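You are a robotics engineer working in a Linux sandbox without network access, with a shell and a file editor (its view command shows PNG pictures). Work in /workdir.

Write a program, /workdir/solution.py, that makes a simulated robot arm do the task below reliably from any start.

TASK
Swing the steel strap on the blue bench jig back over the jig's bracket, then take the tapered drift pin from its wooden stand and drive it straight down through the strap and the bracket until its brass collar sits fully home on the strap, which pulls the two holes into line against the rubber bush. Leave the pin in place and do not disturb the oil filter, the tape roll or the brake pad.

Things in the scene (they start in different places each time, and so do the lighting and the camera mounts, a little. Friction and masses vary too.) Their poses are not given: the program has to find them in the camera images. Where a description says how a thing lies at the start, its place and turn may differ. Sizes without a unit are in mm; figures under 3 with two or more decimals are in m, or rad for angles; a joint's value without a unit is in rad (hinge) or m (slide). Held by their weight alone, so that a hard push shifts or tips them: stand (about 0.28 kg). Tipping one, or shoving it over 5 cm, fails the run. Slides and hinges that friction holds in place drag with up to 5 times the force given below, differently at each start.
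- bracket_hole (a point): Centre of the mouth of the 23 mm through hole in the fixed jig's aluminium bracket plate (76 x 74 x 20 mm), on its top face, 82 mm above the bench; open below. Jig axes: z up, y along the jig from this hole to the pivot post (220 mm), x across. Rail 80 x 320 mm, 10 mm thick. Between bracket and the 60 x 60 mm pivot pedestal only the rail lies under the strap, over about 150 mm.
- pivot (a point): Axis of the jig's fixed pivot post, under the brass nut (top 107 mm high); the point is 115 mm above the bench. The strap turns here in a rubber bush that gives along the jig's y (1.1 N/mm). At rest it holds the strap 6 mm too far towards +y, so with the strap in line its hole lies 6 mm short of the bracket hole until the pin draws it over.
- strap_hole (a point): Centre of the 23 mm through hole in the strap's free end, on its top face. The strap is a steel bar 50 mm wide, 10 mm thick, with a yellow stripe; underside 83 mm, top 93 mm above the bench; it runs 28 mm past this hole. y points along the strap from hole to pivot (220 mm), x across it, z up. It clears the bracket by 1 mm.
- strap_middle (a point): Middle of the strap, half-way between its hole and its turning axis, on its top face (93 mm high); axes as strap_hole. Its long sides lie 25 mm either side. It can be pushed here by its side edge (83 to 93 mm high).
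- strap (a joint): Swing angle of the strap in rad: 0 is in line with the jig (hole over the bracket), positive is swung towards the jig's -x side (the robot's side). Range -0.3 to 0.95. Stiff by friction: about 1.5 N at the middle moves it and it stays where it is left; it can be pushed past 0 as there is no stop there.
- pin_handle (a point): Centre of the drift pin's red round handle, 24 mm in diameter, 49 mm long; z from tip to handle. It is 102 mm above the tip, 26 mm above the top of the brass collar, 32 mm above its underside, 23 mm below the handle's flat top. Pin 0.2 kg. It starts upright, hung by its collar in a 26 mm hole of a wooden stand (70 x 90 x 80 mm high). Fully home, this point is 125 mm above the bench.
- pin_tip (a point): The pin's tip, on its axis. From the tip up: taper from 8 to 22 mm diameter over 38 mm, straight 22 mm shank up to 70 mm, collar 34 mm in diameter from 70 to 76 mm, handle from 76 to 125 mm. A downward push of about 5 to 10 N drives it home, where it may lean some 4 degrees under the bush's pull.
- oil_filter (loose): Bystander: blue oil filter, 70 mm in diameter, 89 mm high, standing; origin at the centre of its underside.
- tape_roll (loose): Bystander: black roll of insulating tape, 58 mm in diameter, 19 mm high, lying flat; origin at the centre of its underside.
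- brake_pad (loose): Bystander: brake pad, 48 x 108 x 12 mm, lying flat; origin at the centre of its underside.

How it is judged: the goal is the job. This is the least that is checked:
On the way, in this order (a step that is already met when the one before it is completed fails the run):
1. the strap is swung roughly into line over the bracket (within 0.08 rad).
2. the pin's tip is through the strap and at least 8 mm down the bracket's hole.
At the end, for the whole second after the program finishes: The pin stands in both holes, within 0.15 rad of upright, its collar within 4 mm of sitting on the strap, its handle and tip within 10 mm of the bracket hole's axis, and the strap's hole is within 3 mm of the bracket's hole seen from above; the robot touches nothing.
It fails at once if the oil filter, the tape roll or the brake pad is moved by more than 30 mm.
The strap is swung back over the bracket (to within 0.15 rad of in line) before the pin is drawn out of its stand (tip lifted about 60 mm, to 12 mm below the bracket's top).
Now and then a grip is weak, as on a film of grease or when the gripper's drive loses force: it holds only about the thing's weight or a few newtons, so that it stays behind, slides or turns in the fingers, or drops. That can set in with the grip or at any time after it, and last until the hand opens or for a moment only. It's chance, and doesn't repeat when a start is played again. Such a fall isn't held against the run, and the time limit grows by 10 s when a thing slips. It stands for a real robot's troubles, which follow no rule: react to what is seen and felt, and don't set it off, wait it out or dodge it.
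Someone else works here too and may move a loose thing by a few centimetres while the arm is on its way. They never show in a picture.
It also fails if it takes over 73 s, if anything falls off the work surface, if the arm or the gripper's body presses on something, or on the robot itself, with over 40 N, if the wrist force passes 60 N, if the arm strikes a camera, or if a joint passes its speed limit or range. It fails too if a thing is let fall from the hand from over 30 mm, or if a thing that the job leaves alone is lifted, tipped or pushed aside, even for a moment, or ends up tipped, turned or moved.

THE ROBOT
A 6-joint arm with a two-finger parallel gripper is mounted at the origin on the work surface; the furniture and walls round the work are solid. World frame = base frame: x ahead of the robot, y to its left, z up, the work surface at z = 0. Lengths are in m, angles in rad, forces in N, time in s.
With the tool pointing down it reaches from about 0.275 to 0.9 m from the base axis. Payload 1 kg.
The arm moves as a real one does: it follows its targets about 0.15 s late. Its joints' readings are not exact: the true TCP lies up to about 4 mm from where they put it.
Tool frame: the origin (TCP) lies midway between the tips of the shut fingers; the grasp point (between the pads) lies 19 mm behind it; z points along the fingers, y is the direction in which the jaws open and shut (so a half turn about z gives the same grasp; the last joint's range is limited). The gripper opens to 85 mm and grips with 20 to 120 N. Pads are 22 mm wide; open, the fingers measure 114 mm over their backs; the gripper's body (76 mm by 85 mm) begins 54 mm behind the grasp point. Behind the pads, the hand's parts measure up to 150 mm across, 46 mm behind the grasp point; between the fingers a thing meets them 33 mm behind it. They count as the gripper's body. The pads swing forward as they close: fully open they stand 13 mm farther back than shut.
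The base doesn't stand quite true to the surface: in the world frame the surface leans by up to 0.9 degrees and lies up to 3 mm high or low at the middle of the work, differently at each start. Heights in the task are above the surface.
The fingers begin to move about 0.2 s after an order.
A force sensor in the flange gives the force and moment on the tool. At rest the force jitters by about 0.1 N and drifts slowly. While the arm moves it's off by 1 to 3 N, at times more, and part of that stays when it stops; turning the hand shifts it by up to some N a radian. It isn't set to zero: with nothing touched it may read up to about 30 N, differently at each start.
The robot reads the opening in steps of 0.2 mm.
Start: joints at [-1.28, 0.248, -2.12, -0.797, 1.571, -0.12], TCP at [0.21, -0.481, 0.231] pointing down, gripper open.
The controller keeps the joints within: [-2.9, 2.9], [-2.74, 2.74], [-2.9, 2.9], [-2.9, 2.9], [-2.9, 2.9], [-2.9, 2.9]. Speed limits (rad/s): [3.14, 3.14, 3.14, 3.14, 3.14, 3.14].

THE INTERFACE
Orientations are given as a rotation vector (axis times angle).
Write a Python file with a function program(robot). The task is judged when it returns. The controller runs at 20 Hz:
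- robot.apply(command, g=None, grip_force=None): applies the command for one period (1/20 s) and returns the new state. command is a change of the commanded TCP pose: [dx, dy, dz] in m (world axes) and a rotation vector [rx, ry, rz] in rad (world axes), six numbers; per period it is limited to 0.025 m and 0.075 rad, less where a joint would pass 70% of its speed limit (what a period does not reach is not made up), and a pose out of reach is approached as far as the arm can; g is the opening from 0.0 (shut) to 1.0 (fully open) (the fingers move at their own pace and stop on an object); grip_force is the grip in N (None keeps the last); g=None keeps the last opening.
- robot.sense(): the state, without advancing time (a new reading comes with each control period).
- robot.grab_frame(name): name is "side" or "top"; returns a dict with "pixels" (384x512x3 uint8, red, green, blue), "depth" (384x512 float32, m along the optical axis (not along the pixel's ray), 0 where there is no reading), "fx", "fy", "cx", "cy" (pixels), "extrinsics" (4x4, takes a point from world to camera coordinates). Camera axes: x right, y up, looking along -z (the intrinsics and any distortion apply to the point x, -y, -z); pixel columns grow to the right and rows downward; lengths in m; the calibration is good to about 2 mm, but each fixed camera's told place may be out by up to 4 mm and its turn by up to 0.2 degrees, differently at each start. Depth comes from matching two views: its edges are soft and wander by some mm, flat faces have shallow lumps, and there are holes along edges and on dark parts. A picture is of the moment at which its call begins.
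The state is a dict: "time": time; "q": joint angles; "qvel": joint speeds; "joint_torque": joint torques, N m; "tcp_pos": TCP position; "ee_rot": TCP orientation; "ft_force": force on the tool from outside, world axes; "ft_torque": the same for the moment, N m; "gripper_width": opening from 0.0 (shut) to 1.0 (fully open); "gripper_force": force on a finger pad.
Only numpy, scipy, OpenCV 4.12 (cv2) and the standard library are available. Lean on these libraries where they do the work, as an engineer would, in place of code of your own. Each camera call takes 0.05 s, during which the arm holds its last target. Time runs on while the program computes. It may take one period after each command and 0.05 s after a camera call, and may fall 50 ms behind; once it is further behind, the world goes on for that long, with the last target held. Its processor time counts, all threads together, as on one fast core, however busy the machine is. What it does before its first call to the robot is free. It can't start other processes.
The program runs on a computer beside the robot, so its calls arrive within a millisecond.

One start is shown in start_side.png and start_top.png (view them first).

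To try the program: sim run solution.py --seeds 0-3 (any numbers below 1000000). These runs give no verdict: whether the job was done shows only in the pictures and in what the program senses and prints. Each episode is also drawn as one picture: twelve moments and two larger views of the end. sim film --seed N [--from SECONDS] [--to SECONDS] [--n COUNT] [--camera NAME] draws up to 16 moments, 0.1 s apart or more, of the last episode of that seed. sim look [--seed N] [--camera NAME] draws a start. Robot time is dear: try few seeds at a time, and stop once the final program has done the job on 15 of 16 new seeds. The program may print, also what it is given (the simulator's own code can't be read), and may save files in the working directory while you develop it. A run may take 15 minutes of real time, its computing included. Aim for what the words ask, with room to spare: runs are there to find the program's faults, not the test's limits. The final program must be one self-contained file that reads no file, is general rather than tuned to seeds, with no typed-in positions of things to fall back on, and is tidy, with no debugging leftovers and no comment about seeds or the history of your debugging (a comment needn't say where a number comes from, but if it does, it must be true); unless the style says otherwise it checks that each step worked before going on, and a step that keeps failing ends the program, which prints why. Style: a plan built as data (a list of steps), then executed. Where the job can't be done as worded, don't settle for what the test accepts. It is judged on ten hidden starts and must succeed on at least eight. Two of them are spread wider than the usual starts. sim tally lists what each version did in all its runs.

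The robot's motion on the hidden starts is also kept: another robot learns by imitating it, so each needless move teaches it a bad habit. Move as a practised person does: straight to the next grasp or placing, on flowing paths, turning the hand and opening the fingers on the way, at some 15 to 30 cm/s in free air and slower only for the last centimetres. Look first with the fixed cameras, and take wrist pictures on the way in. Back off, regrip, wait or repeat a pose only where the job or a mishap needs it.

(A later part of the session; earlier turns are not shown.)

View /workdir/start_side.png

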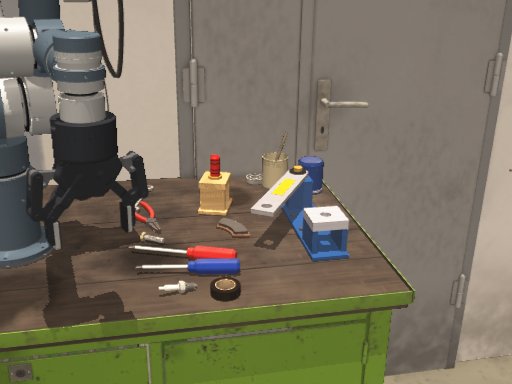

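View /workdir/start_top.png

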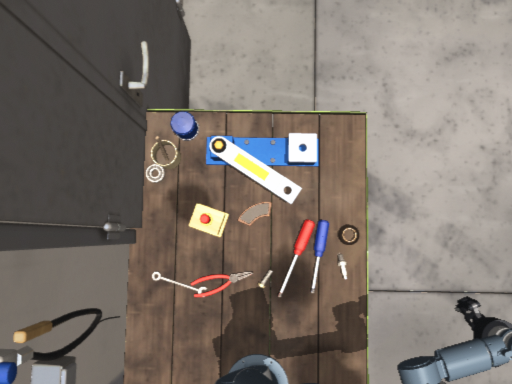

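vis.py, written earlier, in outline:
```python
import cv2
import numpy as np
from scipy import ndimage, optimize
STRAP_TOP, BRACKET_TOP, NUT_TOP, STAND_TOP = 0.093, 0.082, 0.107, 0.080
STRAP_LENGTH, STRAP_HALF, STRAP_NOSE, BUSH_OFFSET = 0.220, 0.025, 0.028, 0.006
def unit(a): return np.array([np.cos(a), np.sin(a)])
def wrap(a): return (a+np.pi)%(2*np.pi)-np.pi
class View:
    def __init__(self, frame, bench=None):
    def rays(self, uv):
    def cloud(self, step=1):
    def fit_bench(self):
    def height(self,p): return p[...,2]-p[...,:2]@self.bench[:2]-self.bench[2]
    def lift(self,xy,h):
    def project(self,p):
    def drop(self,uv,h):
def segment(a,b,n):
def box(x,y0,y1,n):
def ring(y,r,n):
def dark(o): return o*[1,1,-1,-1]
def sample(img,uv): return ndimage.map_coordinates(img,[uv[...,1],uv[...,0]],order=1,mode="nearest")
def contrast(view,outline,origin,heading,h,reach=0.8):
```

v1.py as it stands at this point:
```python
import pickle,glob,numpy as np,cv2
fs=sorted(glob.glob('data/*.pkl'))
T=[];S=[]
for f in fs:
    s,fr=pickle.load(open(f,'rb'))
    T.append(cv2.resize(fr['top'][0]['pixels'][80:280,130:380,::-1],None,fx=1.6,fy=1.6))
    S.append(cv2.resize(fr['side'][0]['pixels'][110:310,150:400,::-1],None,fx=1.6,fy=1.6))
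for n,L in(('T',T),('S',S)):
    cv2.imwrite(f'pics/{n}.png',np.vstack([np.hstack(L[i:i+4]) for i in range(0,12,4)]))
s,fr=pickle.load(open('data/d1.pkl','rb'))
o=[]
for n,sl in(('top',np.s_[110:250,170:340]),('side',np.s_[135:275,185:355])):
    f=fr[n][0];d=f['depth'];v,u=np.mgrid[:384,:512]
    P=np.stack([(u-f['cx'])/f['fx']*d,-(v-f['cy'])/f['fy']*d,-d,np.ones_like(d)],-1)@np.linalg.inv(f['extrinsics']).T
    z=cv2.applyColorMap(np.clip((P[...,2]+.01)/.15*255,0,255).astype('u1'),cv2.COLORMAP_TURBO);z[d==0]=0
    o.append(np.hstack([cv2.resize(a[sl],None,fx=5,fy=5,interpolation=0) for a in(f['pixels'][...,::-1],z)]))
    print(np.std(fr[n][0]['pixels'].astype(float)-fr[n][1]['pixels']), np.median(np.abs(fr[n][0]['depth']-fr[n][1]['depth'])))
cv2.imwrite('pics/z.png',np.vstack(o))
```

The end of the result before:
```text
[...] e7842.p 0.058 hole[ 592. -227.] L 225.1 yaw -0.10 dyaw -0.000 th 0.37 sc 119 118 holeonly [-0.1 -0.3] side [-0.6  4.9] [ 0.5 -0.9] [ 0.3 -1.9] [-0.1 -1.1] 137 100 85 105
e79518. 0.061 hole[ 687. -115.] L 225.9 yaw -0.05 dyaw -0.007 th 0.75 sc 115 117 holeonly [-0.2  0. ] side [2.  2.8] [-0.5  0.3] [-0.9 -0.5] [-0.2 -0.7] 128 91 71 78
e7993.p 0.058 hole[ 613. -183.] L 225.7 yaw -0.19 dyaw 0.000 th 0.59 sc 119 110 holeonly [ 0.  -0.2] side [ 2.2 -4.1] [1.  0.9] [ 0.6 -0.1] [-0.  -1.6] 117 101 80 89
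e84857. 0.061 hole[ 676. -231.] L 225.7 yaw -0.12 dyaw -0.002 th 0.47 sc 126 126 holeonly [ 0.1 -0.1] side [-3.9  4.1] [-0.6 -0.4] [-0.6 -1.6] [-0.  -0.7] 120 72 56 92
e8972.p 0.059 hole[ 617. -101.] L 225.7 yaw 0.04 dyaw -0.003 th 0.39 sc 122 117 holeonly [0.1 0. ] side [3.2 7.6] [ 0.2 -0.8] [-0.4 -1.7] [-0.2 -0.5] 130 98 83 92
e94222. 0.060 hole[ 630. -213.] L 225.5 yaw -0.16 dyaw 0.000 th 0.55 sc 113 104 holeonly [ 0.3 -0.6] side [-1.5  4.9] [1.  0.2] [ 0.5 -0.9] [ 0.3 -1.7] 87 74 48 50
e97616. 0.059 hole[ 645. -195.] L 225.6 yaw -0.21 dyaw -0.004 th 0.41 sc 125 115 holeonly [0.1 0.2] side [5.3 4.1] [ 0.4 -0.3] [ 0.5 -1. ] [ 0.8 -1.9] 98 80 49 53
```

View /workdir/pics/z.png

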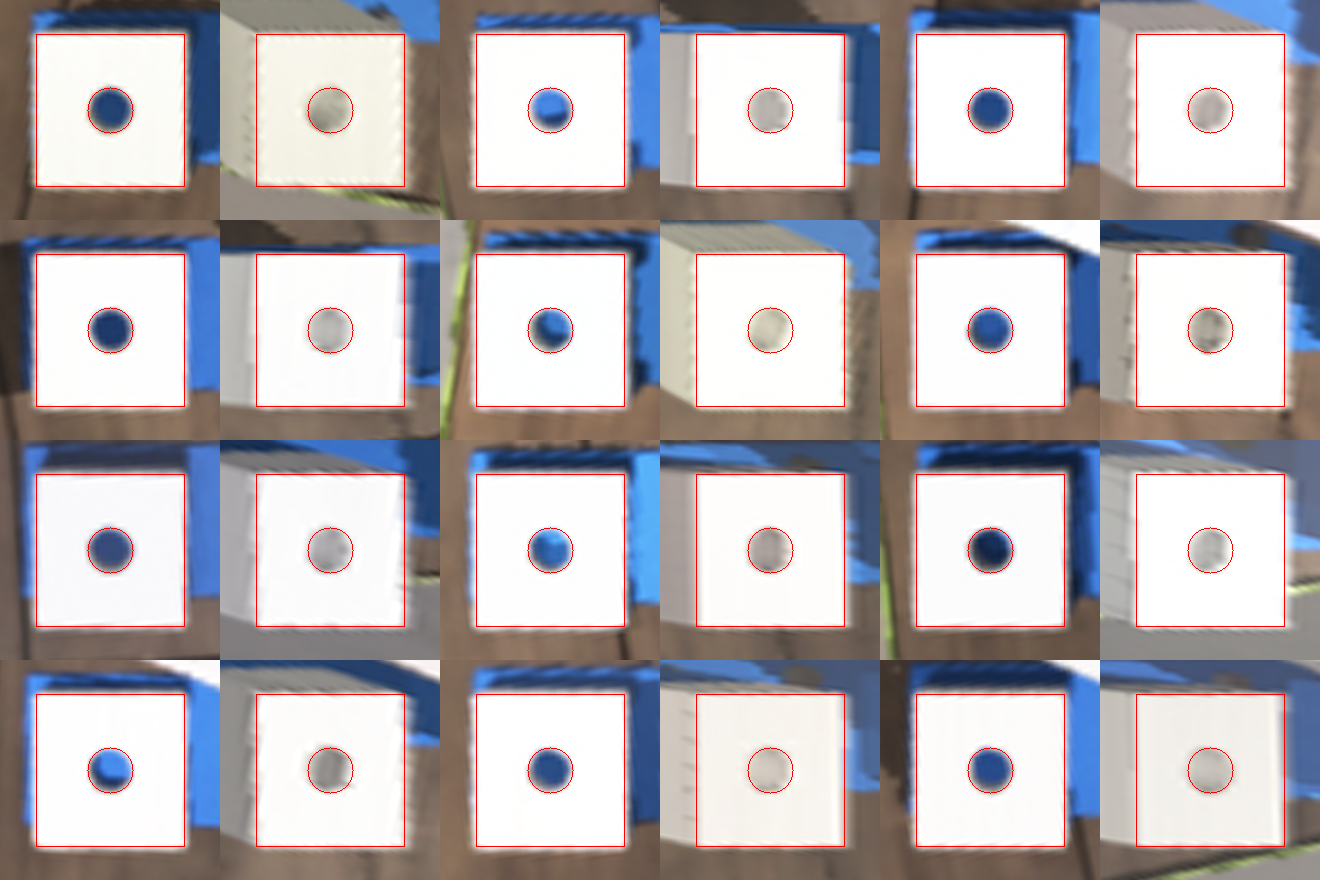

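```bash
cd /workdir; mkdir -p logs; cat > logwrap.py <<'E'


_program = program
def program(robot):
    import pickle, traceback
    class L:
        def __init__(s): s.rows=[]; s.frames=[]; s.sum=np.zeros(3); s.st=None
        def sense(s):
            s.st=robot.sense(); return s.st
        def apply(s,c,g=None,grip_force=None):
            g,grip_force=HOOK(s,g,grip_force)
            s.st=robot.apply(c,g=g,grip_force=grip_force); s.sum=s.sum+c[:3]; s.rows.append((s.sum,g,s.st)); return s.st
        def grab_frame(s,n):
            st=robot.sense(); f=robot.grab_frame(n); s.frames.append((n,st,f)); return f
    l=L()
    try: _program(l)
    except Exception: print(traceback.format_exc())
    k=int([f for f in l.frames if f[0]=='top'][0][2]['extrinsics'][0,3]*1e6)%100000
    print("log",k)
    pickle.dump((l.rows,l.frames),open(f"logs/{k}.pkl","wb"))
def HOOK(s,g,f): return g,f
E
cat > exp_body.py <<'E'
from scipy.spatial.transform import Rotation as Rot
def down(yaw):
    y=np.r_[-unit(yaw),0];z=np.array([0,0,-1.]);return Rot.from_matrix(np.c_[np.cross(y,z),y,z])
def program(robot):
    v=View(robot.grab_frame('top'));sd=View(robot.grab_frame('side'))
    for w in(v,sd): w.white=w.rgb.min(2)
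    P=v.cloud();h=v.height(P);r,g,b=v.rgb.transpose(2,0,1)
    m=(g>0.82*r)&(b<0.62*g)&(g>120)&(abs(h-.093)<.012)
    n,l,st,c=cv2.connectedComponentsWithStats(m.astype('u1'))
    k=1+np.argmax(st[1:,4]); vv,uu=np.nonzero(l==k)
    xy=v.drop(np.c_[uu,vv],.093); c=xy.mean(0); w,V=np.linalg.eigh(np.cov(xy.T))
    a=np.arctan2(V[1,1],V[0,1])
    a=max((a,a+np.pi),key=lambda a:contrast(v,STRAP_OUTLINE,c-.115*unit(a),a,STRAP_TOP,1.5))
    p,sc=climb(lambda p:contrast(v,STRAP_OUTLINE,p[:2]-.115*unit(p[2]),p[2],STRAP_TOP),[*c,a],[.001,.001,.01])
    axis=p[:2]+.105*unit(p[2]); a=p[2]
    hd=max(a+np.arange(-.3,.95,.012),key=lambda q:contrast(v,BRACKET_OUTLINE,axis-.226*unit(q),q,BRACKET_TOP,1.5))
    q,sb=climb(lambda p:contrast(v,BRACKET_OUTLINE,p[:2],p[2],BRACKET_TOP),[*(axis-.226*unit(hd)),hd],[.001,.001,.02])
    hole=q[:2];d=axis-hole;hd=np.arctan2(d[1],d[0]); th=wrap(hd-a)
    shole=axis-.22*unit(a)
    f=lambda s,r=.8:contrast(sd,STRAP_MARKS,shole+s,a,STRAP_TOP,r)+contrast(sd,BRACKET_OUTLINE,hole+s,hd,BRACKET_TOP,r)
    s0,_=climb(lambda s:f(s,3),[0,0],[.005,.005]);sh,_=climb(f,s0,[.001,.002])
    red=(r>1.6*g)&(r>1.6*b)&(r>70)
    n,l,st,c=cv2.connectedComponentsWithStats(red.astype('u1'))
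    k=np.bincount(l[red&(h>.11)]).argmax(); pin=v.drop(c[k],.1105)
    print('hole',hole,'axis',axis,'th',th,'shift',sh,'pin',pin,'bench',v.bench,sd.bench)
    W=lambda xy,hh:(v.lift(xy,hh)+sd.lift(xy+sh,hh))/2
    S=dict(s=robot.sense());S['p']=S['s']['tcp_pos'].copy();S['r']=Rot.from_rotvec(S['s']['ee_rot'])
    def go(p,r=None,T=1,g=None,stop=None):
        p0,r0=S['p'],S['r'];dr=((r or r0)*r0.inv()).as_rotvec();n=int(T*20)
        for i in range(1,n+1):
            x=i/n;x=x*x*(3-2*x);pp=p0+x*(p-p0);rr=Rot.from_rotvec(x*dr)*r0
            S['s']=robot.apply(np.r_[pp-S['p'],(rr*S['r'].inv()).as_rotvec()],g=g,grip_force=60);S['p'],S['r']=pp,rr
            if stop and stop(): return
    def wait(T,g=None): go(S['p'],T=T,g=g)
    def snap(): robot.grab_frame('side');robot.grab_frame('top')
    def spot(t,gap): return axis-.14*unit(hd-t)-(.025+gap)*unit(hd-t-np.pi/2)
    wait(.5)
    go(W(spot(th,.035),.14),down(hd-np.pi/2),3,0.)
    wait(.5);go(W(spot(th,.035),.076),T=.8);wait(.4);snap()
    for t in np.linspace(th,.0,5)[1:]:
        go(W(spot(t,.015),.076),T=.7);wait(.3);snap()
    go(W(spot(0,.025),.17),T=.8);snap()
    los=hole-sd.eye[:2];R=down(np.arctan2(los[1],los[0])-np.pi/2+.08)
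    go(W(pin,.17),R,1.5,.7);wait(.3);snap();go(W(pin,.096),T=.8);wait(.4);snap();wait(1,0.);snap()
    go(W(pin,.21),T=1);wait(.3);snap()
    aim=hole+.003*unit(hd)
    go(W((aim+pin)/2,.21),T=1);snap()
    go(W(aim,.21),T=1);wait(.3);snap();go(W(aim,.19),T=.5);wait(.4);snap()
    f0=S['s']['ft_force']
    stop=lambda:np.linalg.norm(S['s']['ft_force']-f0)>20
    go(W(aim,.15),T=1.5,stop=stop);snap()
    go(W(hole,.10),T=4,stop=stop);wait(.5);snap()
    wait(.8,.7);snap();go(S['p']+[0,0,.08],T=.8);wait(.3);snap()
E
cat vis.py exp_body.py logwrap.py > exp.py; sim run exp.py --seeds 2
```

```text
seed 2: ran (29.5 s)
  peaks (forces smoothed over 0.04 s; joint_speed as a share of its limit): {'wrist_N': 7.04, 'joint_speed': 0.33}
  printed:
    hole [ 0.55385029 -0.09976361] axis [0.59453504 0.1216287 ] th 0.5900653396430968 shift [-0.00327171  0.00200917] pin [0.47086319 0.20721559] bench [0.0031807  0.01187585 0.00075301] [ 0.00444227  0.01526203 -0.00050256]
    log 16716
seed 2 drawn, picture: /workdir/pics/film_13_2.png
1 run
```

View /workdir/pics/film_13_2.png

```bash
cd /workdir; cat > show.py <<'E'
import pickle,sys,numpy as np,cv2
from vis import View
rows,frames=pickle.load(open(f'logs/{sys.argv[1]}.pkl','rb'))
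t0=float(sys.argv[2]) if len(sys.argv)>2 else 0; t1=float(sys.argv[3]) if len(sys.argv)>3 else 99
O=[]
for n,st,f in frames:
    if not t0<=st['time']<=t1: continue
    v=View(f,np.zeros(3));u=v.project(st['tcp_pos']-[0,0,.02]).astype(int)
    im=cv2.getRectSubPix(f['pixels'],(100,100),(float(u[0]),float(u[1])))[...,::-1]
    im=cv2.resize(im,None,fx=3,fy=3,interpolation=cv2.INTER_CUBIC);cv2.putText(im,f"{st['time']:.2f}",(4,16),0,.6,(0,255,0),2)
    if len(sys.argv)<5 or sys.argv[4]==n: O.append(im)
O=O[:36]
while len(O)%6:O.append(O[0]*0)
cv2.imwrite('pics/z.png',np.vstack([np.hstack(O[i:i+6]) for i in range(0,len(O),6)]))
E
python3 show.py 16716 1
cat > tr.py <<'E'
import pickle,sys,numpy as np
np.set_printoptions(suppress=True,linewidth=200,precision=1,floatmode='fixed')
rows,frames=pickle.load(open(f'logs/{sys.argv[1]}.pkl','rb'))
t0,t1,k=float(sys.argv[2]),float(sys.argv[3]),int(sys.argv[4])
p0=rows[0][2]['tcp_pos'];f0=rows[5][2]['ft_force'];m0=rows[5][2]['ft_torque']
for c,g,s in rows[::k]:
    if t0<=s['time']<=t1: print(f"{s['time']:.2f}",s['tcp_pos']*1e3,(s['tcp_pos']-p0-c)*1e3,s['ft_force']-f0,(s['ft_torque']-m0)*10,f"{s['gripper_width']*85:.1f} {s['gripper_force']:.0f}")
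E
python3 tr.py 16716 0 30 3
```

View /workdir/pics/z.png

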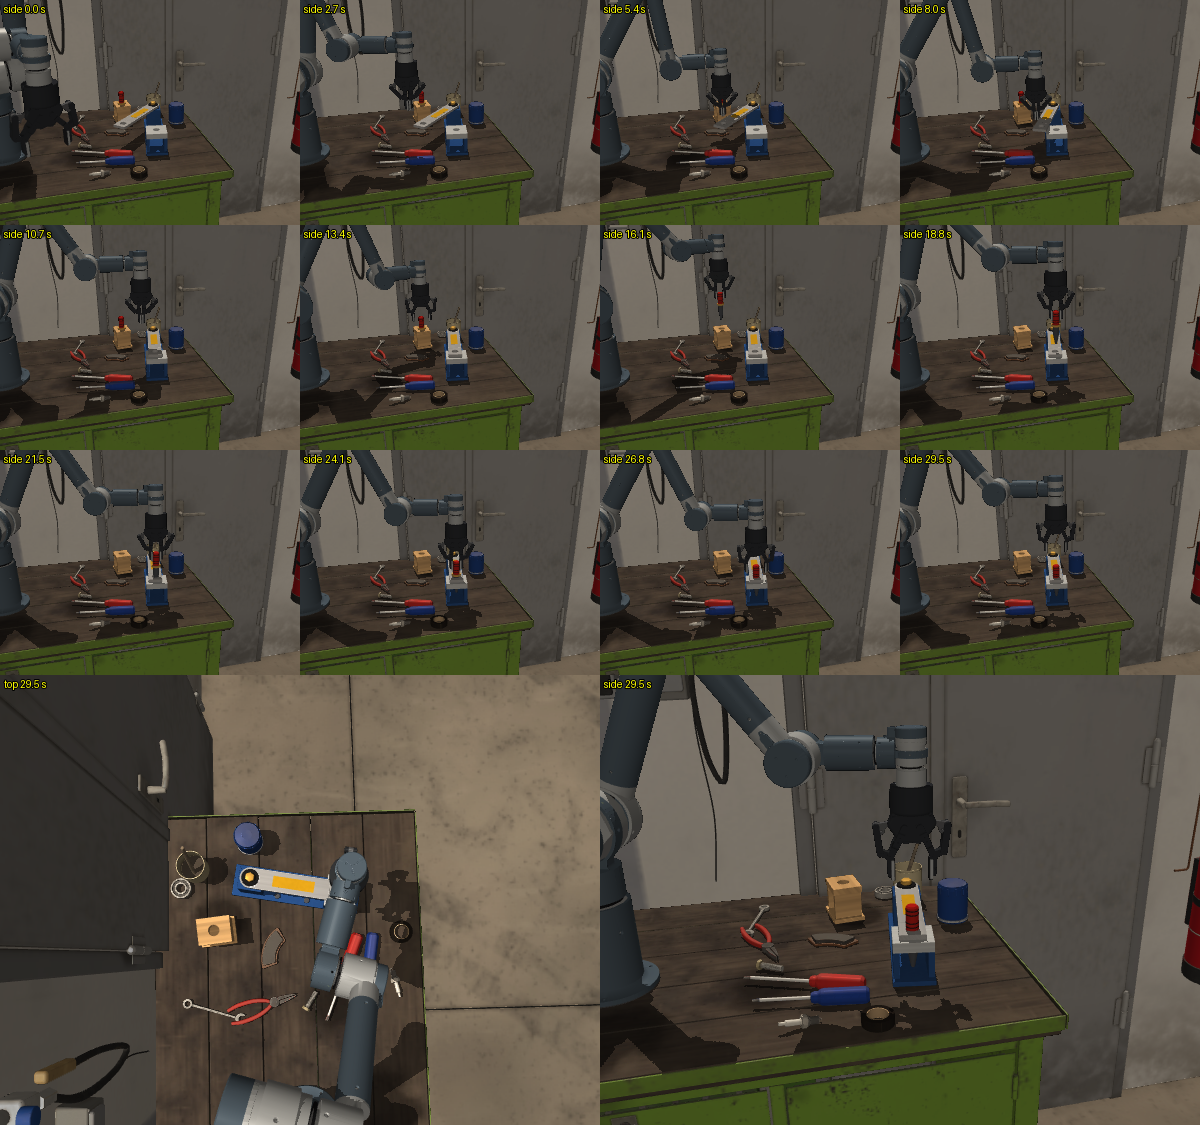

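```text
0.15 [ 209.2 -479.6  227.1] [0.0 0.0 0.0] [-0.3  0.2 -0.0] [-0.0  0.0 -0.0] 85.0 0
0.30 [ 209.2 -479.6  227.2] [ 0.0 -0.0  0.0] [-0.1 -0.0 -0.1] [-0.1  0.0 -0.0] 85.0 0
0.45 [ 209.2 -479.6  227.2] [ 0.0 -0.0  0.0] [-0.1  0.3 -0.2] [-0.0 -0.0 -0.0] 85.0 0
0.60 [ 209.2 -479.6  227.2] [ 0.0 -0.0  0.0] [-0.1  0.0 -0.4] [-0.1  0.1 -0.0] 85.0 0
0.75 [ 209.2 -479.6  227.2] [-1.7 -4.0  0.6] [-0.0 -0.1 -0.2] [-0.1  0.1 -0.1] 85.0 0
0.90 [ 211.5 -477.0  229.2] [ -4.5 -12.7   4.4] [ 0.0 -1.0  0.7] [-0.4  0.1  0.0] 72.8 0
1.05 [ 217.0 -464.4  227.9] [ -7.0 -17.9   5.9] [-0.2 -1.0  0.2] [-0.2  0.2  0.1] 51.4 0
1.20 [ 225.5 -446.1  225.7] [ -8.9 -23.1   7.4] [-1.6 -0.6 -0.2] [-0.2  0.2 -0.0] 28.1 0
1.35 [ 236.3 -422.5  222.3] [-10.8 -27.9   8.4] [-1.7 -0.8 -1.6] [-0.2  0.1  0.1] 4.7 0
1.50 [ 249.3 -394.0  218.1] [-12.4 -31.9   9.2] [ 0.6 -1.4 -1.2] [-0.2  0.1  0.0] 0.0 0
1.65 [ 264.2 -361.5  213.2] [-13.5 -35.1   9.9] [-0.7 -0.2 -0.2] [-0.1  0.0  0.1] 0.0 0
1.80 [ 280.3 -325.8  207.9] [-14.5 -37.6  10.4] [-0.8 -0.2 -0.4] [-0.1  0.0  0.1] 0.0 0
1.95 [ 297.5 -287.7  202.1] [-15.0 -39.4  10.8] [-2.7 -0.3 -0.0] [-0.2 -0.1  0.0] 0.0 0
2.10 [ 315.5 -248.0  196.0] [-15.3 -40.3  11.1] [ 0.4 -0.2 -0.9] [-0.2 -0.0  0.1] 0.0 0
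2.25 [ 334.1 -207.8  191.4] [-14.8 -40.8  12.7] [-1.9 -1.5  0.7] [-0.1 -0.1  0.2] 0.0 0
2.40 [ 352.3 -167.4  185.4] [-14.4 -40.2  12.9] [-2.5  0.2  0.4] [-0.1  0.1  0.1] 0.0 0
2.55 [ 370.1 -127.7  179.3] [-13.7 -38.7  12.7] [-1.8 -1.1  1.1] [-0.2 -0.1  0.1] 0.0 0
2.70 [384.5 -88.6 171.6] [-15.2 -35.3  10.6] [-1.7 -0.9 -0.8] [-0.1  0.2  0.1] 0.0 0
2.85 [400.6 -53.4 166.4] [-13.7 -32.5  10.5] [-1.8  0.4 -0.2] [-0.2 -0.0  0.2] 0.0 0
3.00 [414.8 -21.2 161.3] [-12.1 -28.8   9.8] [-0.3 -1.1  0.6] [-0.1 -0.0  0.2] 0.0 0
3.15 [427.2   6.9 156.9] [-10.3 -24.2   9.1] [ 0.2 -1.1  0.9] [-0.1 -0.0  0.2] 0.0 0
3.30 [437.6  30.1 153.5] [ -7.8 -18.8   8.4] [-0.4 -1.8  0.3] [-0.1 -0.0  0.2] 0.0 0
3.45 [445.9  47.6 151.2] [ -4.5 -12.6   7.9] [-1.2  0.3  0.2] [-0.1 -0.0  0.2] 0.0 0
3.60 [451.3  58.2 149.5] [-1.0 -5.9  6.8] [-0.8 -0.6  0.7] [-0.2 -0.1  0.2] 0.0 0
3.75 [452.5  61.8 147.8] [ 0.3 -2.3  5.0] [-1.3 -0.5  0.5] [-0.3 -0.0  0.2] 0.0 0
3.90 [452.7  62.2 147.3] [ 0.5 -1.9  4.5] [-1.1 -0.7  0.4] [-0.3  0.0  0.2] 0.0 0
4.05 [452.8  62.2 147.1] [ 0.5 -1.9  4.3] [-0.8 -1.0  0.4] [-0.4  0.0  0.2] 0.0 0
4.20 [452.8  62.3 146.9] [ 0.5 -1.8  6.9] [-1.2 -0.8  0.7] [-0.3  0.1  0.2] 0.0 0
4.35 [453.9  62.4 142.9] [ 1.6 -1.7 15.0] [-1.0 -0.4  0.2] [-0.3 -0.1  0.3] 0.0 0
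4.50 [454.0  62.4 130.5] [ 1.8 -1.8 19.8] [-2.3  0.7  1.6] [-0.4  0.1  0.2] 0.0 0
4.65 [454.1  62.4 113.6] [ 1.9 -1.7 20.0] [-0.6 -1.3  1.0] [-0.3  0.0  0.2] 0.0 0
4.80 [453.9  62.4  96.8] [ 1.7 -1.8 15.3] [-0.3 -0.0 -0.3] [-0.4 -0.0  0.1] 0.0 0
4.95 [453.5  62.3  85.5] [ 1.2 -1.8  6.7] [-1.0 -0.5 -0.8] [-0.3 -0.1  0.2] 0.0 0
5.10 [453.4  62.4  83.3] [ 1.1 -1.8  4.5] [-0.5 -0.7 -0.2] [-0.4 -0.1  0.2] 0.0 0
5.25 [453.3  62.4  83.3] [ 1.0 -1.8  4.6] [-0.8 -0.5  0.3] [-0.4  0.0  0.2] 0.0 0
5.50 [453.0  62.4  83.1] [-0.8  0.0  4.3] [-1.1 -0.6  0.1] [-0.4  0.0  0.2] 0.0 0
5.65 [453.5  61.2  82.7] [-6.4  6.3  4.1] [-1.9  0.4 -0.5] [-0.1  0.6  0.1] 0.0 0
5.80 [460.8  53.2  82.8] [-7.4  8.3  4.3] [-0.7 -0.4 -0.2] [-0.3  0.1  0.2] 0.0 0
5.95 [468.3  43.4  82.2] [-7.1  7.2  3.8] [-3.5  0.5  0.1] [ 1.3  4.2 -0.0] -0.0 1
6.10 [475.7  34.7  82.4] [-2.9  2.3  4.0] [-2.1  0.3 -0.1] [0.8 1.9 0.0] -0.0 1
6.25 [478.6  31.3  82.5] [-0.1 -1.1  4.1] [-1.5 -0.2  0.0] [1.1 1.5 0.0] -0.0 1
6.40 [478.9  30.9  82.5] [ 0.3 -1.5  4.1] [-1.9 -0.0 -0.0] [1.2 1.6 0.1] -0.0 1
6.65 [479.2  30.6  82.5] [-1.1  0.1  4.1] [-2.0  0.2 -0.5] [1.4 1.8 0.2] -0.0 1
6.80 [481.3  28.4  82.5] [-3.1  2.2  4.1] [-0.8  1.1 -0.2] [1.7 1.7 0.2] -0.0 1
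6.95 [485.3  24.1  82.5] [-3.5  2.9  4.2] [-1.4  1.0  0.1] [2.2 1.1 0.2] -0.0 1
7.10 [489.7  19.3  82.5] [-2.6  1.8  4.2] [-1.5  1.1  0.5] [2.3 0.8 0.2] -0.0 1
7.25 [492.8  15.8  82.5] [-0.3 -0.8  4.2] [-1.9  0.6  0.3] [2.1 0.7 0.2] -0.0 1
7.40 [493.5  15.0  82.4] [ 0.4 -1.6  4.2] [-1.7  1.0  0.5] [2.2 0.8 0.1] -0.0 1
7.65 [493.6  14.9  82.4] [ 0.2 -1.5  4.2] [-1.8  0.9  0.3] [2.2 0.8 0.2] -0.0 1
7.80 [494.2  14.4  82.3] [-2.2  0.5  4.1] [-2.1  1.2  0.6] [2.4 1.0 0.2] -0.0 1
7.95 [497.5  11.8  82.3] [-4.0  2.0  4.1] [-2.2  0.9  0.5] [2.8 1.0 0.3] -0.0 1
8.10 [502.4   7.7  82.3] [-4.1  2.0  4.1] [-1.0  0.8  1.9] [2.5 1.0 0.2] -0.0 1
8.25 [507.0   3.8  82.2] [-2.5  0.5  4.1] [-1.6  1.2  0.5] [2.3 1.0 0.2] -0.0 1
8.40 [509.6   1.6  82.2] [-0.1 -1.5  4.1] [-1.1  0.8  0.4] [2.0 0.9 0.2] -0.0 1
8.55 [510.1   1.3  82.2] [ 0.3 -1.8  4.1] [-1.3  0.8  0.3] [2.1 1.1 0.2] -0.0 1
8.80 [510.2   1.3  82.2] [-0.6 -1.2  4.1] [-1.6  0.6  0.3] [2.0 1.2 0.2] -0.0 1
8.95 [511.8   0.3  82.2] [-3.4  0.5  4.1] [-2.1  1.0 -0.0] [2.3 1.3 0.1] -0.0 1
9.10 [516.3  -2.3  82.2] [-4.7  1.3  4.1] [-2.0  0.8  0.5] [2.4 1.5 0.2] -0.0 1
9.25 [521.8  -5.6  82.1] [-4.2  0.9  4.1] [-1.3  1.2  0.2] [2.2 1.3 0.2] -0.0 1
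9.40 [526.5  -8.5  82.1] [-1.8 -0.6  4.1] [-1.7  1.0  0.8] [2.0 1.3 0.3] -0.0 1
9.55 [528.3  -9.6  82.1] [ 0.1 -1.7  4.1] [-1.9  0.7  0.5] [2.1 1.4 0.3] -0.0 1
9.70 [528.6  -9.7  82.1] [ 0.3 -1.8  4.1] [-2.0  0.6  0.7] [2.0 1.5 0.3] -0.0 1
9.95 [528.1  -9.9  81.8] [ 0.8 -2.2 -4.9] [-1.1 -0.0  0.0] [0.6 0.2 0.2] -0.0 0
10.10 [527.3 -10.0  91.8] [  2.2  -2.7 -16.0] [-0.0 -1.3 -0.9] [-0.4 -0.2  0.1] 0.0 0
10.25 [525.5  -9.8 113.5] [  3.0  -3.0 -20.3] [-0.6 -2.4 -0.0] [-0.5 -0.2  0.2] 0.0 0
10.40 [522.4  -9.4 138.8] [  2.5  -3.0 -18.6] [-1.6 -0.7 -0.5] [-0.4 -0.1  0.1] 0.0 0
10.55 [520.4  -9.0 161.6] [ 1.9 -3.0 -9.4] [-0.4 -0.0 -0.4] [-0.4  0.1  0.1] 0.0 0
10.80 [518.5  -8.6 175.1] [ 0.7 -5.3  3.0] [-0.9 -0.8  0.2] [-0.4 -0.0  0.2] 0.0 0
10.95 [518.4  -4.9 176.0] [  3.6 -14.8   3.8] [-0.6 -1.6  0.1] [-0.6 -0.1  0.2] 5.8 0
11.10 [515.4   9.6 176.5] [  5.6 -21.9   4.0] [-2.3 -1.0  0.1] [-0.6  0.0  0.1] 28.1 0
11.25 [509.3  32.3 176.2] [  5.9 -26.9   3.3] [-1.8 -1.2 -0.3] [-0.5 -0.0  0.2] 50.5 0
11.40 [503.1  60.2 176.7] [  6.9 -30.2   3.4] [-0.7 -1.9  0.9] [-0.5 -0.0  0.1] 59.6 0
11.55 [496.1  91.1 177.2] [  7.2 -31.3   3.5] [-0.3 -1.0  0.8] [-0.3 -0.0  0.2] 59.6 0
11.70 [489.1 122.7 177.9] [  7.1 -29.9   3.8] [-0.6  0.2 -0.0] [-0.3 -0.1  0.3] 59.6 0
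11.85 [481.0 152.3 178.0] [  5.0 -26.3   3.6] [-0.2 -2.2  0.9] [-0.2  0.2  0.2] 59.6 0
12.00 [475.6 177.7 180.1] [  4.0 -20.1   5.5] [-0.9 -1.1  1.1] [-0.1  0.0  0.2] 59.6 0
12.15 [471.6 196.0 179.9] [  2.2 -11.5   5.2] [-0.2  0.4 -0.3] [-0.0  0.0  0.1] 59.6 0
12.30 [469.9 204.6 179.3] [ 0.6 -3.6  4.6] [-0.6 -0.5  0.3] [-0.0  0.1  0.2] 59.6 0
12.45 [469.7 206.0 179.0] [ 0.4 -2.2  4.3] [-0.6 -0.9 -0.0] [-0.3  0.1  0.1] 59.6 0
12.70 [469.8 206.2 178.8] [ 0.5 -2.0  7.2] [-0.6 -1.4  0.7] [-0.4  0.0  0.3] 59.6 0
12.85 [471.1 206.8 174.7] [ 1.8 -1.4 17.1] [-0.5  0.7  1.6] [-0.3 -0.1  0.2] 59.6 0
13.00 [470.6 206.7 160.0] [ 1.4 -1.5 22.2] [-1.0 -1.1 -0.1] [-0.4  0.2  0.2] 59.6 0
13.15 [470.7 206.7 140.4] [ 1.5 -1.5 22.5] [ 0.4 -0.8  0.8] [-0.3  0.0  0.1] 59.6 0
13.30 [470.5 206.6 121.0] [ 1.3 -1.6 17.1] [-1.4  0.7  0.3] [-0.3  0.0  0.2] 59.6 0
13.45 [470.1 206.4 108.0] [ 0.8 -1.8  7.2] [-1.4 -0.7 -0.4] [-0.3  0.0  0.2] 59.6 0
13.60 [470.3 206.5 105.4] [ 1.0 -1.7  4.7] [-1.1 -0.9  0.2] [-0.4  0.0  0.1] 59.6 0
13.75 [470.2 206.5 105.5] [ 1.0 -1.7  4.7] [-0.7 -0.3  0.2] [-0.4  0.1  0.1] 59.6 0
14.00 [469.9 206.4 105.1] [ 0.7 -1.8  4.4] [-0.6 -0.8 -0.1] [-0.4  0.1  0.0] 59.6 0
14.15 [469.8 206.5 105.0] [ 0.6 -1.7  4.3] [-0.5 -0.4 -0.0] [-0.3  0.0  0.2] 53.8 0
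14.30 [469.7 206.4 104.9] [ 0.5 -1.8  4.2] [-0.3 -0.4  0.1] [-0.3 -0.0  0.1] 31.4 0
14.45 [469.8 206.7 105.1] [ 0.6 -1.5  4.4] [-0.7 -0.6  0.8] [-0.5  0.5  0.1] 22.3 59
14.60 [469.8 206.7 105.1] [ 0.6 -1.5  4.4] [-0.6 -0.6  0.9] [-0.3  0.2  0.1] 22.3 59
14.75 [469.8 206.7 105.1] [ 0.6 -1.5  4.4] [-0.3 -0.8  1.0] [-0.4  0.1  0.1] 22.3 59
14.90 [469.8 206.7 105.1] [ 0.6 -1.5  4.4] [-0.6 -0.5  1.0] [-0.4  0.0  0.2] 22.3 59
15.15 [469.8 206.7 105.1] [ 0.6 -1.5 -2.6] [-0.4 -0.2  0.5] [-0.2 -0.7  0.1] 22.3 59
15.30 [466.4 205.7 110.1] [ -2.8  -2.5 -15.3] [-1.2 -0.0 -3.2] [ 0.2 -0.5  0.0] 22.3 59
15.45 [467.2 205.9 129.1] [ -2.0  -2.3 -20.2] [-0.8 -0.9 -2.0] [-0.2 -0.0  0.2] 22.3 59
15.60 [467.4 206.0 152.7] [ -1.9  -2.2 -22.0] [-1.6 -1.4 -2.1] [-0.4 -0.2  0.1] 22.3 59
15.75 [467.5 206.0 177.6] [ -1.7  -2.2 -19.4] [-1.0  0.5 -1.5] [-0.3 -0.2  0.2] 22.3 59
15.90 [467.6 206.1 199.2] [ -1.6  -2.1 -12.4] [ 0.1  0.5 -2.0] [-0.3 -0.0  0.2] 22.3 59
16.05 [467.8 206.1 212.9] [-1.5 -2.1 -1.8] [-1.0 -0.6 -1.9] [-0.3  0.0  0.2] 22.3 59
16.20 [468.4 206.3 216.9] [-0.9 -1.9  2.2] [-0.7 -0.5 -2.5] [-0.1 -0.1  0.1] 22.3 59
16.45 [469.1 206.5 218.1] [-0.4 -0.6  3.4] [-0.8 -0.5 -2.9] [-0.3 -0.2  0.1] 22.3 59
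16.60 [469.8 205.1 218.7] [-3.8 12.8  4.1] [-1.6  0.3 -2.6] [1.1 0.6 0.1] 22.3 59
16.75 [475.6 189.0 219.7] [-5.4 23.6  5.5] [-1.9 -0.3 -1.0] [ 0.4 -0.1  0.2] 22.3 59
16.90 [482.1 161.3 218.2] [-8.0 29.1  4.4] [-1.8 -1.1  1.1] [0.1 0.1 0.1] 22.3 59
17.05 [491.4 128.7 218.1] [-7.9 29.6  4.7] [-0.3  0.5 -2.1] [-0.3 -0.1  0.0] 22.3 59
17.20 [499.2  96.2 218.5] [-7.4 24.2  5.4] [-1.9 -0.9 -2.8] [-0.8 -0.1  0.2] 22.3 59
17.35 [505.4  70.4 217.9] [-5.3 13.1  5.0] [-0.9  0.9 -2.9] [-1.1 -0.2  0.1] 22.3 59
17.60 [510.6  55.2 217.2] [-1.6  3.3  4.4] [-0.4 -0.4 -2.0] [-0.2 -0.1  0.1] 22.3 59
17.75 [513.0  48.1 217.0] [-4.5 15.7  4.4] [-1.8 -0.1 -4.2] [0.5 0.2 0.1] 22.3 59
17.90 [519.3  27.8 217.0] [-6.4 25.1  4.8] [-1.8 -0.8 -2.3] [0.3 0.1 0.1] 22.3 59
18.05 [528.5  -1.9 217.3] [-6.5 29.3  5.6] [-0.1 -0.9 -1.0] [-0.0 -0.1  0.1] 22.3 59
18.20 [537.5 -35.2 216.7] [-6.2 27.8  5.3] [ 0.0 -1.7 -2.3] [-0.4  0.1  0.1] 22.3 59
18.35 [545.8 -66.2 216.2] [-4.4 20.4  5.1] [ 0.7 -1.5 -2.2] [-0.8 -0.1  0.1] 22.3 59
18.50 [551.2 -88.3 215.3] [-1.6  7.5  4.4] [ 0.0  0.4 -3.2] [-1.1 -0.2  0.1] 22.3 59
18.65 [553.1 -96.3 215.1] [ 0.3 -0.5  4.2] [-0.6 -0.6 -2.3] [-0.7 -0.2  0.1] 22.3 59
18.80 [553.3 -97.0 215.2] [ 0.5 -1.2  4.2] [-0.6 -0.3 -2.4] [-0.4 -0.1  0.1] 22.3 59
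19.05 [553.3 -97.3 214.8] [ 0.6 -1.5  8.2] [-1.2 -0.2 -2.4] [-0.3 -0.2  0.2] 22.3 59
19.20 [554.5 -97.8 210.8] [ 1.7 -2.0 12.8] [-1.1 -1.0 -1.5] [-0.4 -0.5  0.1] 22.3 59
19.35 [553.3 -97.6 201.4] [ 0.6 -1.7  9.9] [-1.3 -0.9 -2.7] [-0.3  0.1  0.2] 22.3 59
19.50 [553.1 -97.5 195.8] [ 0.4 -1.7  4.9] [-0.4 -0.6 -3.0] [-0.3 -0.0  0.2] 22.3 59
19.65 [553.5 -97.7 195.5] [ 0.7 -1.9  4.5] [-0.8 -0.6 -2.4] [-0.4 -0.0  0.2] 22.3 59
19.80 [553.4 -97.7 195.4] [ 0.6 -1.8  4.4] [-1.1 -0.5 -2.1] [-0.3  0.0  0.1] 22.3 59
20.05 [553.4 -97.6 195.1] [ 0.6 -1.8  5.3] [-0.9 -0.7 -2.0] [-0.3 -0.2  0.2] 22.3 59
20.20 [553.3 -97.6 193.7] [ 0.6 -1.8  6.9] [-0.8 -0.1 -2.2] [-0.3 -0.1  0.2] 22.3 59
20.35 [553.3 -97.6 190.4] [ 0.5 -1.8  8.1] [-0.7 -1.1 -2.3] [-0.3 -0.0  0.2] 22.3 59
20.50 [553.3 -97.6 185.9] [ 0.5 -1.8  9.0] [-0.9  0.0 -2.4] [-0.3 -0.0  0.1] 22.3 59
20.65 [553.3 -97.6 180.4] [ 0.5 -1.8  9.5] [-0.8  0.2 -2.1] [-0.3 -0.0  0.2] 22.3 59
20.80 [553.3 -97.6 174.6] [ 0.5 -1.8  9.5] [-0.9 -0.3 -2.1] [-0.3  0.0  0.2] 22.3 59
20.95 [553.3 -97.6 168.7] [ 0.5 -1.8  9.1] [-0.5 -0.9 -2.2] [-0.3 -0.1  0.1] 22.3 59
21.10 [553.3 -97.6 163.4] [ 0.5 -1.8  8.3] [-0.4  0.0 -2.2] [-0.3 -0.0  0.2] 22.3 59
21.25 [553.2 -97.5 159.0] [ 0.4 -1.7  6.9] [-1.6  0.1 -2.4] [0.3 0.8 0.1] 22.3 59
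21.40 [553.1 -97.5 156.1] [ 0.3 -1.7  5.2] [-1.4 -0.4 -2.4] [0.3 1.7 0.1] 22.3 59
21.65 [553.2 -97.6 155.2] [ 0.5 -1.8  4.5] [-1.9 -0.6 -1.7] [0.1 2.2 0.1] 22.3 59
21.80 [553.3 -97.7 155.0] [ 0.6 -1.8  4.8] [-1.5 -0.6 -1.7] [0.1 2.0 0.2] 22.3 59
21.95 [553.3 -97.7 154.3] [ 0.6 -1.8  5.1] [-1.3 -0.9 -1.7] [-0.2  2.1  0.1] 22.3 59
22.10 [553.3 -97.8 153.3] [ 0.5 -1.8  5.4] [-1.5 -1.0 -1.4] [-0.7  2.1  0.1] 22.3 59
22.25 [553.2 -98.0 152.0] [ 0.5 -1.9  5.6] [-1.7 -1.1 -1.4] [-0.9  2.2  0.1] 22.3 59
22.40 [553.2 -98.2 150.4] [ 0.5 -2.0  5.9] [-1.7 -1.3 -0.9] [-1.2  2.3  0.2] 22.3 59
22.55 [553.2 -98.4 148.6] [ 0.6 -2.1  6.2] [-1.5 -1.4 -1.3] [-1.6  2.4  0.2] 22.3 59
22.70 [553.3 -98.7 146.6] [ 0.6 -2.2  6.5] [-1.8 -1.3 -0.1] [-2.3  2.5  0.1] 22.3 59
22.85 [553.3 -98.9 144.5] [ 0.7 -2.3  6.8] [-2.1 -1.7 -0.1] [-3.6  3.1  0.1] 22.3 59
23.00 [553.3 -99.2 142.1] [ 0.7 -2.4  7.0] [-3.0 -2.5  1.4] [-5.0  4.1  0.2] 22.3 59
23.15 [553.2 -99.5 139.5] [ 0.7 -2.6  7.0] [-2.8 -3.4  2.0] [-6.7  4.4  0.1] 22.3 59
23.30 [553.2 -99.8 136.8] [ 0.6 -2.8  7.1] [-3.2 -3.7  2.5] [-8.8  5.8  0.2] 22.3 59
23.45 [ 553.0 -100.0  133.7] [ 0.5 -2.7  6.9] [-2.2 -5.0  1.3] [-11.2   3.6   0.1] 22.3 59
23.60 [ 553.0 -100.0  130.9] [ 0.5 -2.6  6.9] [-2.2 -5.5  1.3] [-12.7   3.7   0.1] 22.3 59
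23.75 [ 553.0 -100.0  128.1] [ 0.5 -2.4  6.9] [-1.7 -5.2  1.4] [-12.8   3.7   0.2] 22.3 59
23.90 [ 552.9 -100.1  125.3] [ 0.5 -2.4  6.8] [-2.6 -5.4  1.5] [-12.4   3.7   0.1] 22.3 59
24.05 [ 552.9 -100.1  122.5] [ 0.6 -2.2  6.7] [-2.2 -5.7  0.8] [-12.4   3.5   0.1] 22.3 59
24.20 [ 552.9 -100.2  119.9] [ 0.6 -2.2  6.6] [-2.2 -5.7  1.6] [-12.1   3.6   0.1] 22.3 59
24.35 [ 552.9 -100.2  117.4] [ 0.6 -2.0  6.4] [-2.7 -5.9  1.2] [-12.1   3.5   0.1] 22.3 59
24.50 [ 552.9 -100.3  115.0] [ 0.6 -1.9  6.2] [-2.2 -5.8  1.0] [-12.0   3.4   0.1] 22.3 59
24.65 [ 552.9 -100.3  112.8] [ 0.6 -1.9  6.1] [-1.9 -5.9  0.9] [-12.0   3.3   0.3] 22.3 59
24.80 [ 552.9 -100.3  110.8] [ 0.6 -1.8  5.8] [-2.1 -5.2  0.6] [-11.8   3.2   0.2] 22.3 59
24.95 [ 552.9 -100.4  109.2] [ 0.6 -1.8  5.7] [-2.4 -5.0  2.0] [-11.4   4.7   0.1] 22.3 59
25.10 [ 552.9 -100.5  107.8] [ 0.7 -1.8  5.5] [-3.1 -5.5  2.7] [-10.8   5.8   0.1] 22.3 59
25.25 [ 552.9 -100.6  106.8] [ 0.7 -1.8  5.3] [-3.7 -5.3  2.8] [-10.5   6.7   0.1] 22.3 59
25.40 [ 552.9 -100.6  106.0] [ 0.7 -1.8  5.0] [-4.1 -5.0  3.7] [-10.1   7.4   0.2] 22.3 59
25.55 [ 553.0 -100.6  105.6] [ 0.7 -1.8  4.7] [-4.7 -5.3  4.1] [-9.9  7.8  0.1] 22.3 59
25.70 [ 553.0 -100.6  105.6] [ 0.7 -1.8  4.6] [-4.8 -5.0  4.4] [-9.8  8.0  0.1] 22.3 59
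25.85 [ 553.0 -100.6  105.6] [ 0.7 -1.8  4.6] [-4.5 -5.1  4.5] [-9.8  8.1  0.0] 22.3 59
26.00 [ 553.0 -100.6  105.6] [ 0.7 -1.8  4.6] [-4.5 -5.1  4.3] [-9.7  8.1  0.1] 22.3 59
26.25 [ 553.0 -100.6  105.6] [ 0.7 -1.8  4.6] [-4.5 -5.2  4.3] [-9.8  8.2  0.1] 22.3 59
26.40 [553.3 -96.8 104.7] [1.1 2.0 3.8] [-1.2  1.0 -0.3] [0.4 0.2 0.1] 35.5 0
26.55 [553.0 -98.4 104.7] [0.8 0.3 3.8] [-0.9 -0.8 -0.6] [-0.3 -0.1  0.3] 57.6 0
26.70 [552.7 -99.4 104.7] [ 0.5 -0.6  3.8] [-1.2 -0.8 -0.6] [-0.6  0.0  0.2] 59.6 0
26.85 [552.7 -99.8 104.7] [ 0.4 -1.0  3.8] [-0.8 -1.4  0.3] [-0.7  0.2  0.2] 59.6 0
27.10 [552.7 -99.8 104.8] [ 0.5 -1.0  0.4] [-0.7 -0.3  0.0] [-0.3 -0.0  0.1] 59.6 0
27.25 [551.2 -99.5 107.5] [ -1.1  -0.7 -12.0] [-0.4 -0.5 -1.8] [-0.5  0.0  0.2] 59.6 0
27.40 [551.2 -99.6 123.8] [ -1.0  -0.8 -17.1] [-1.8 -0.3 -0.2] [-0.4 -0.0  0.2] 59.6 0
27.55 [551.6 -99.6 145.2] [ -0.6  -0.9 -17.1] [-1.5 -1.1 -0.5] [-0.4 -0.2  0.2] 59.6 0
27.70 [552.0 -99.7 166.2] [ -0.3  -0.9 -11.3] [-0.8 -0.8  0.2] [-0.4 -0.1  0.2] 59.6 0
27.85 [552.2 -99.8 180.4] [ 0.0 -1.0 -0.5] [-1.8 -1.1  0.1] [-0.3 -0.1  0.1] 59.6 0
28.00 [552.1 -99.8 183.7] [-0.1 -1.0  2.8] [-0.5 -0.2 -0.4] [-0.4 -0.1  0.2] 59.6 0
```

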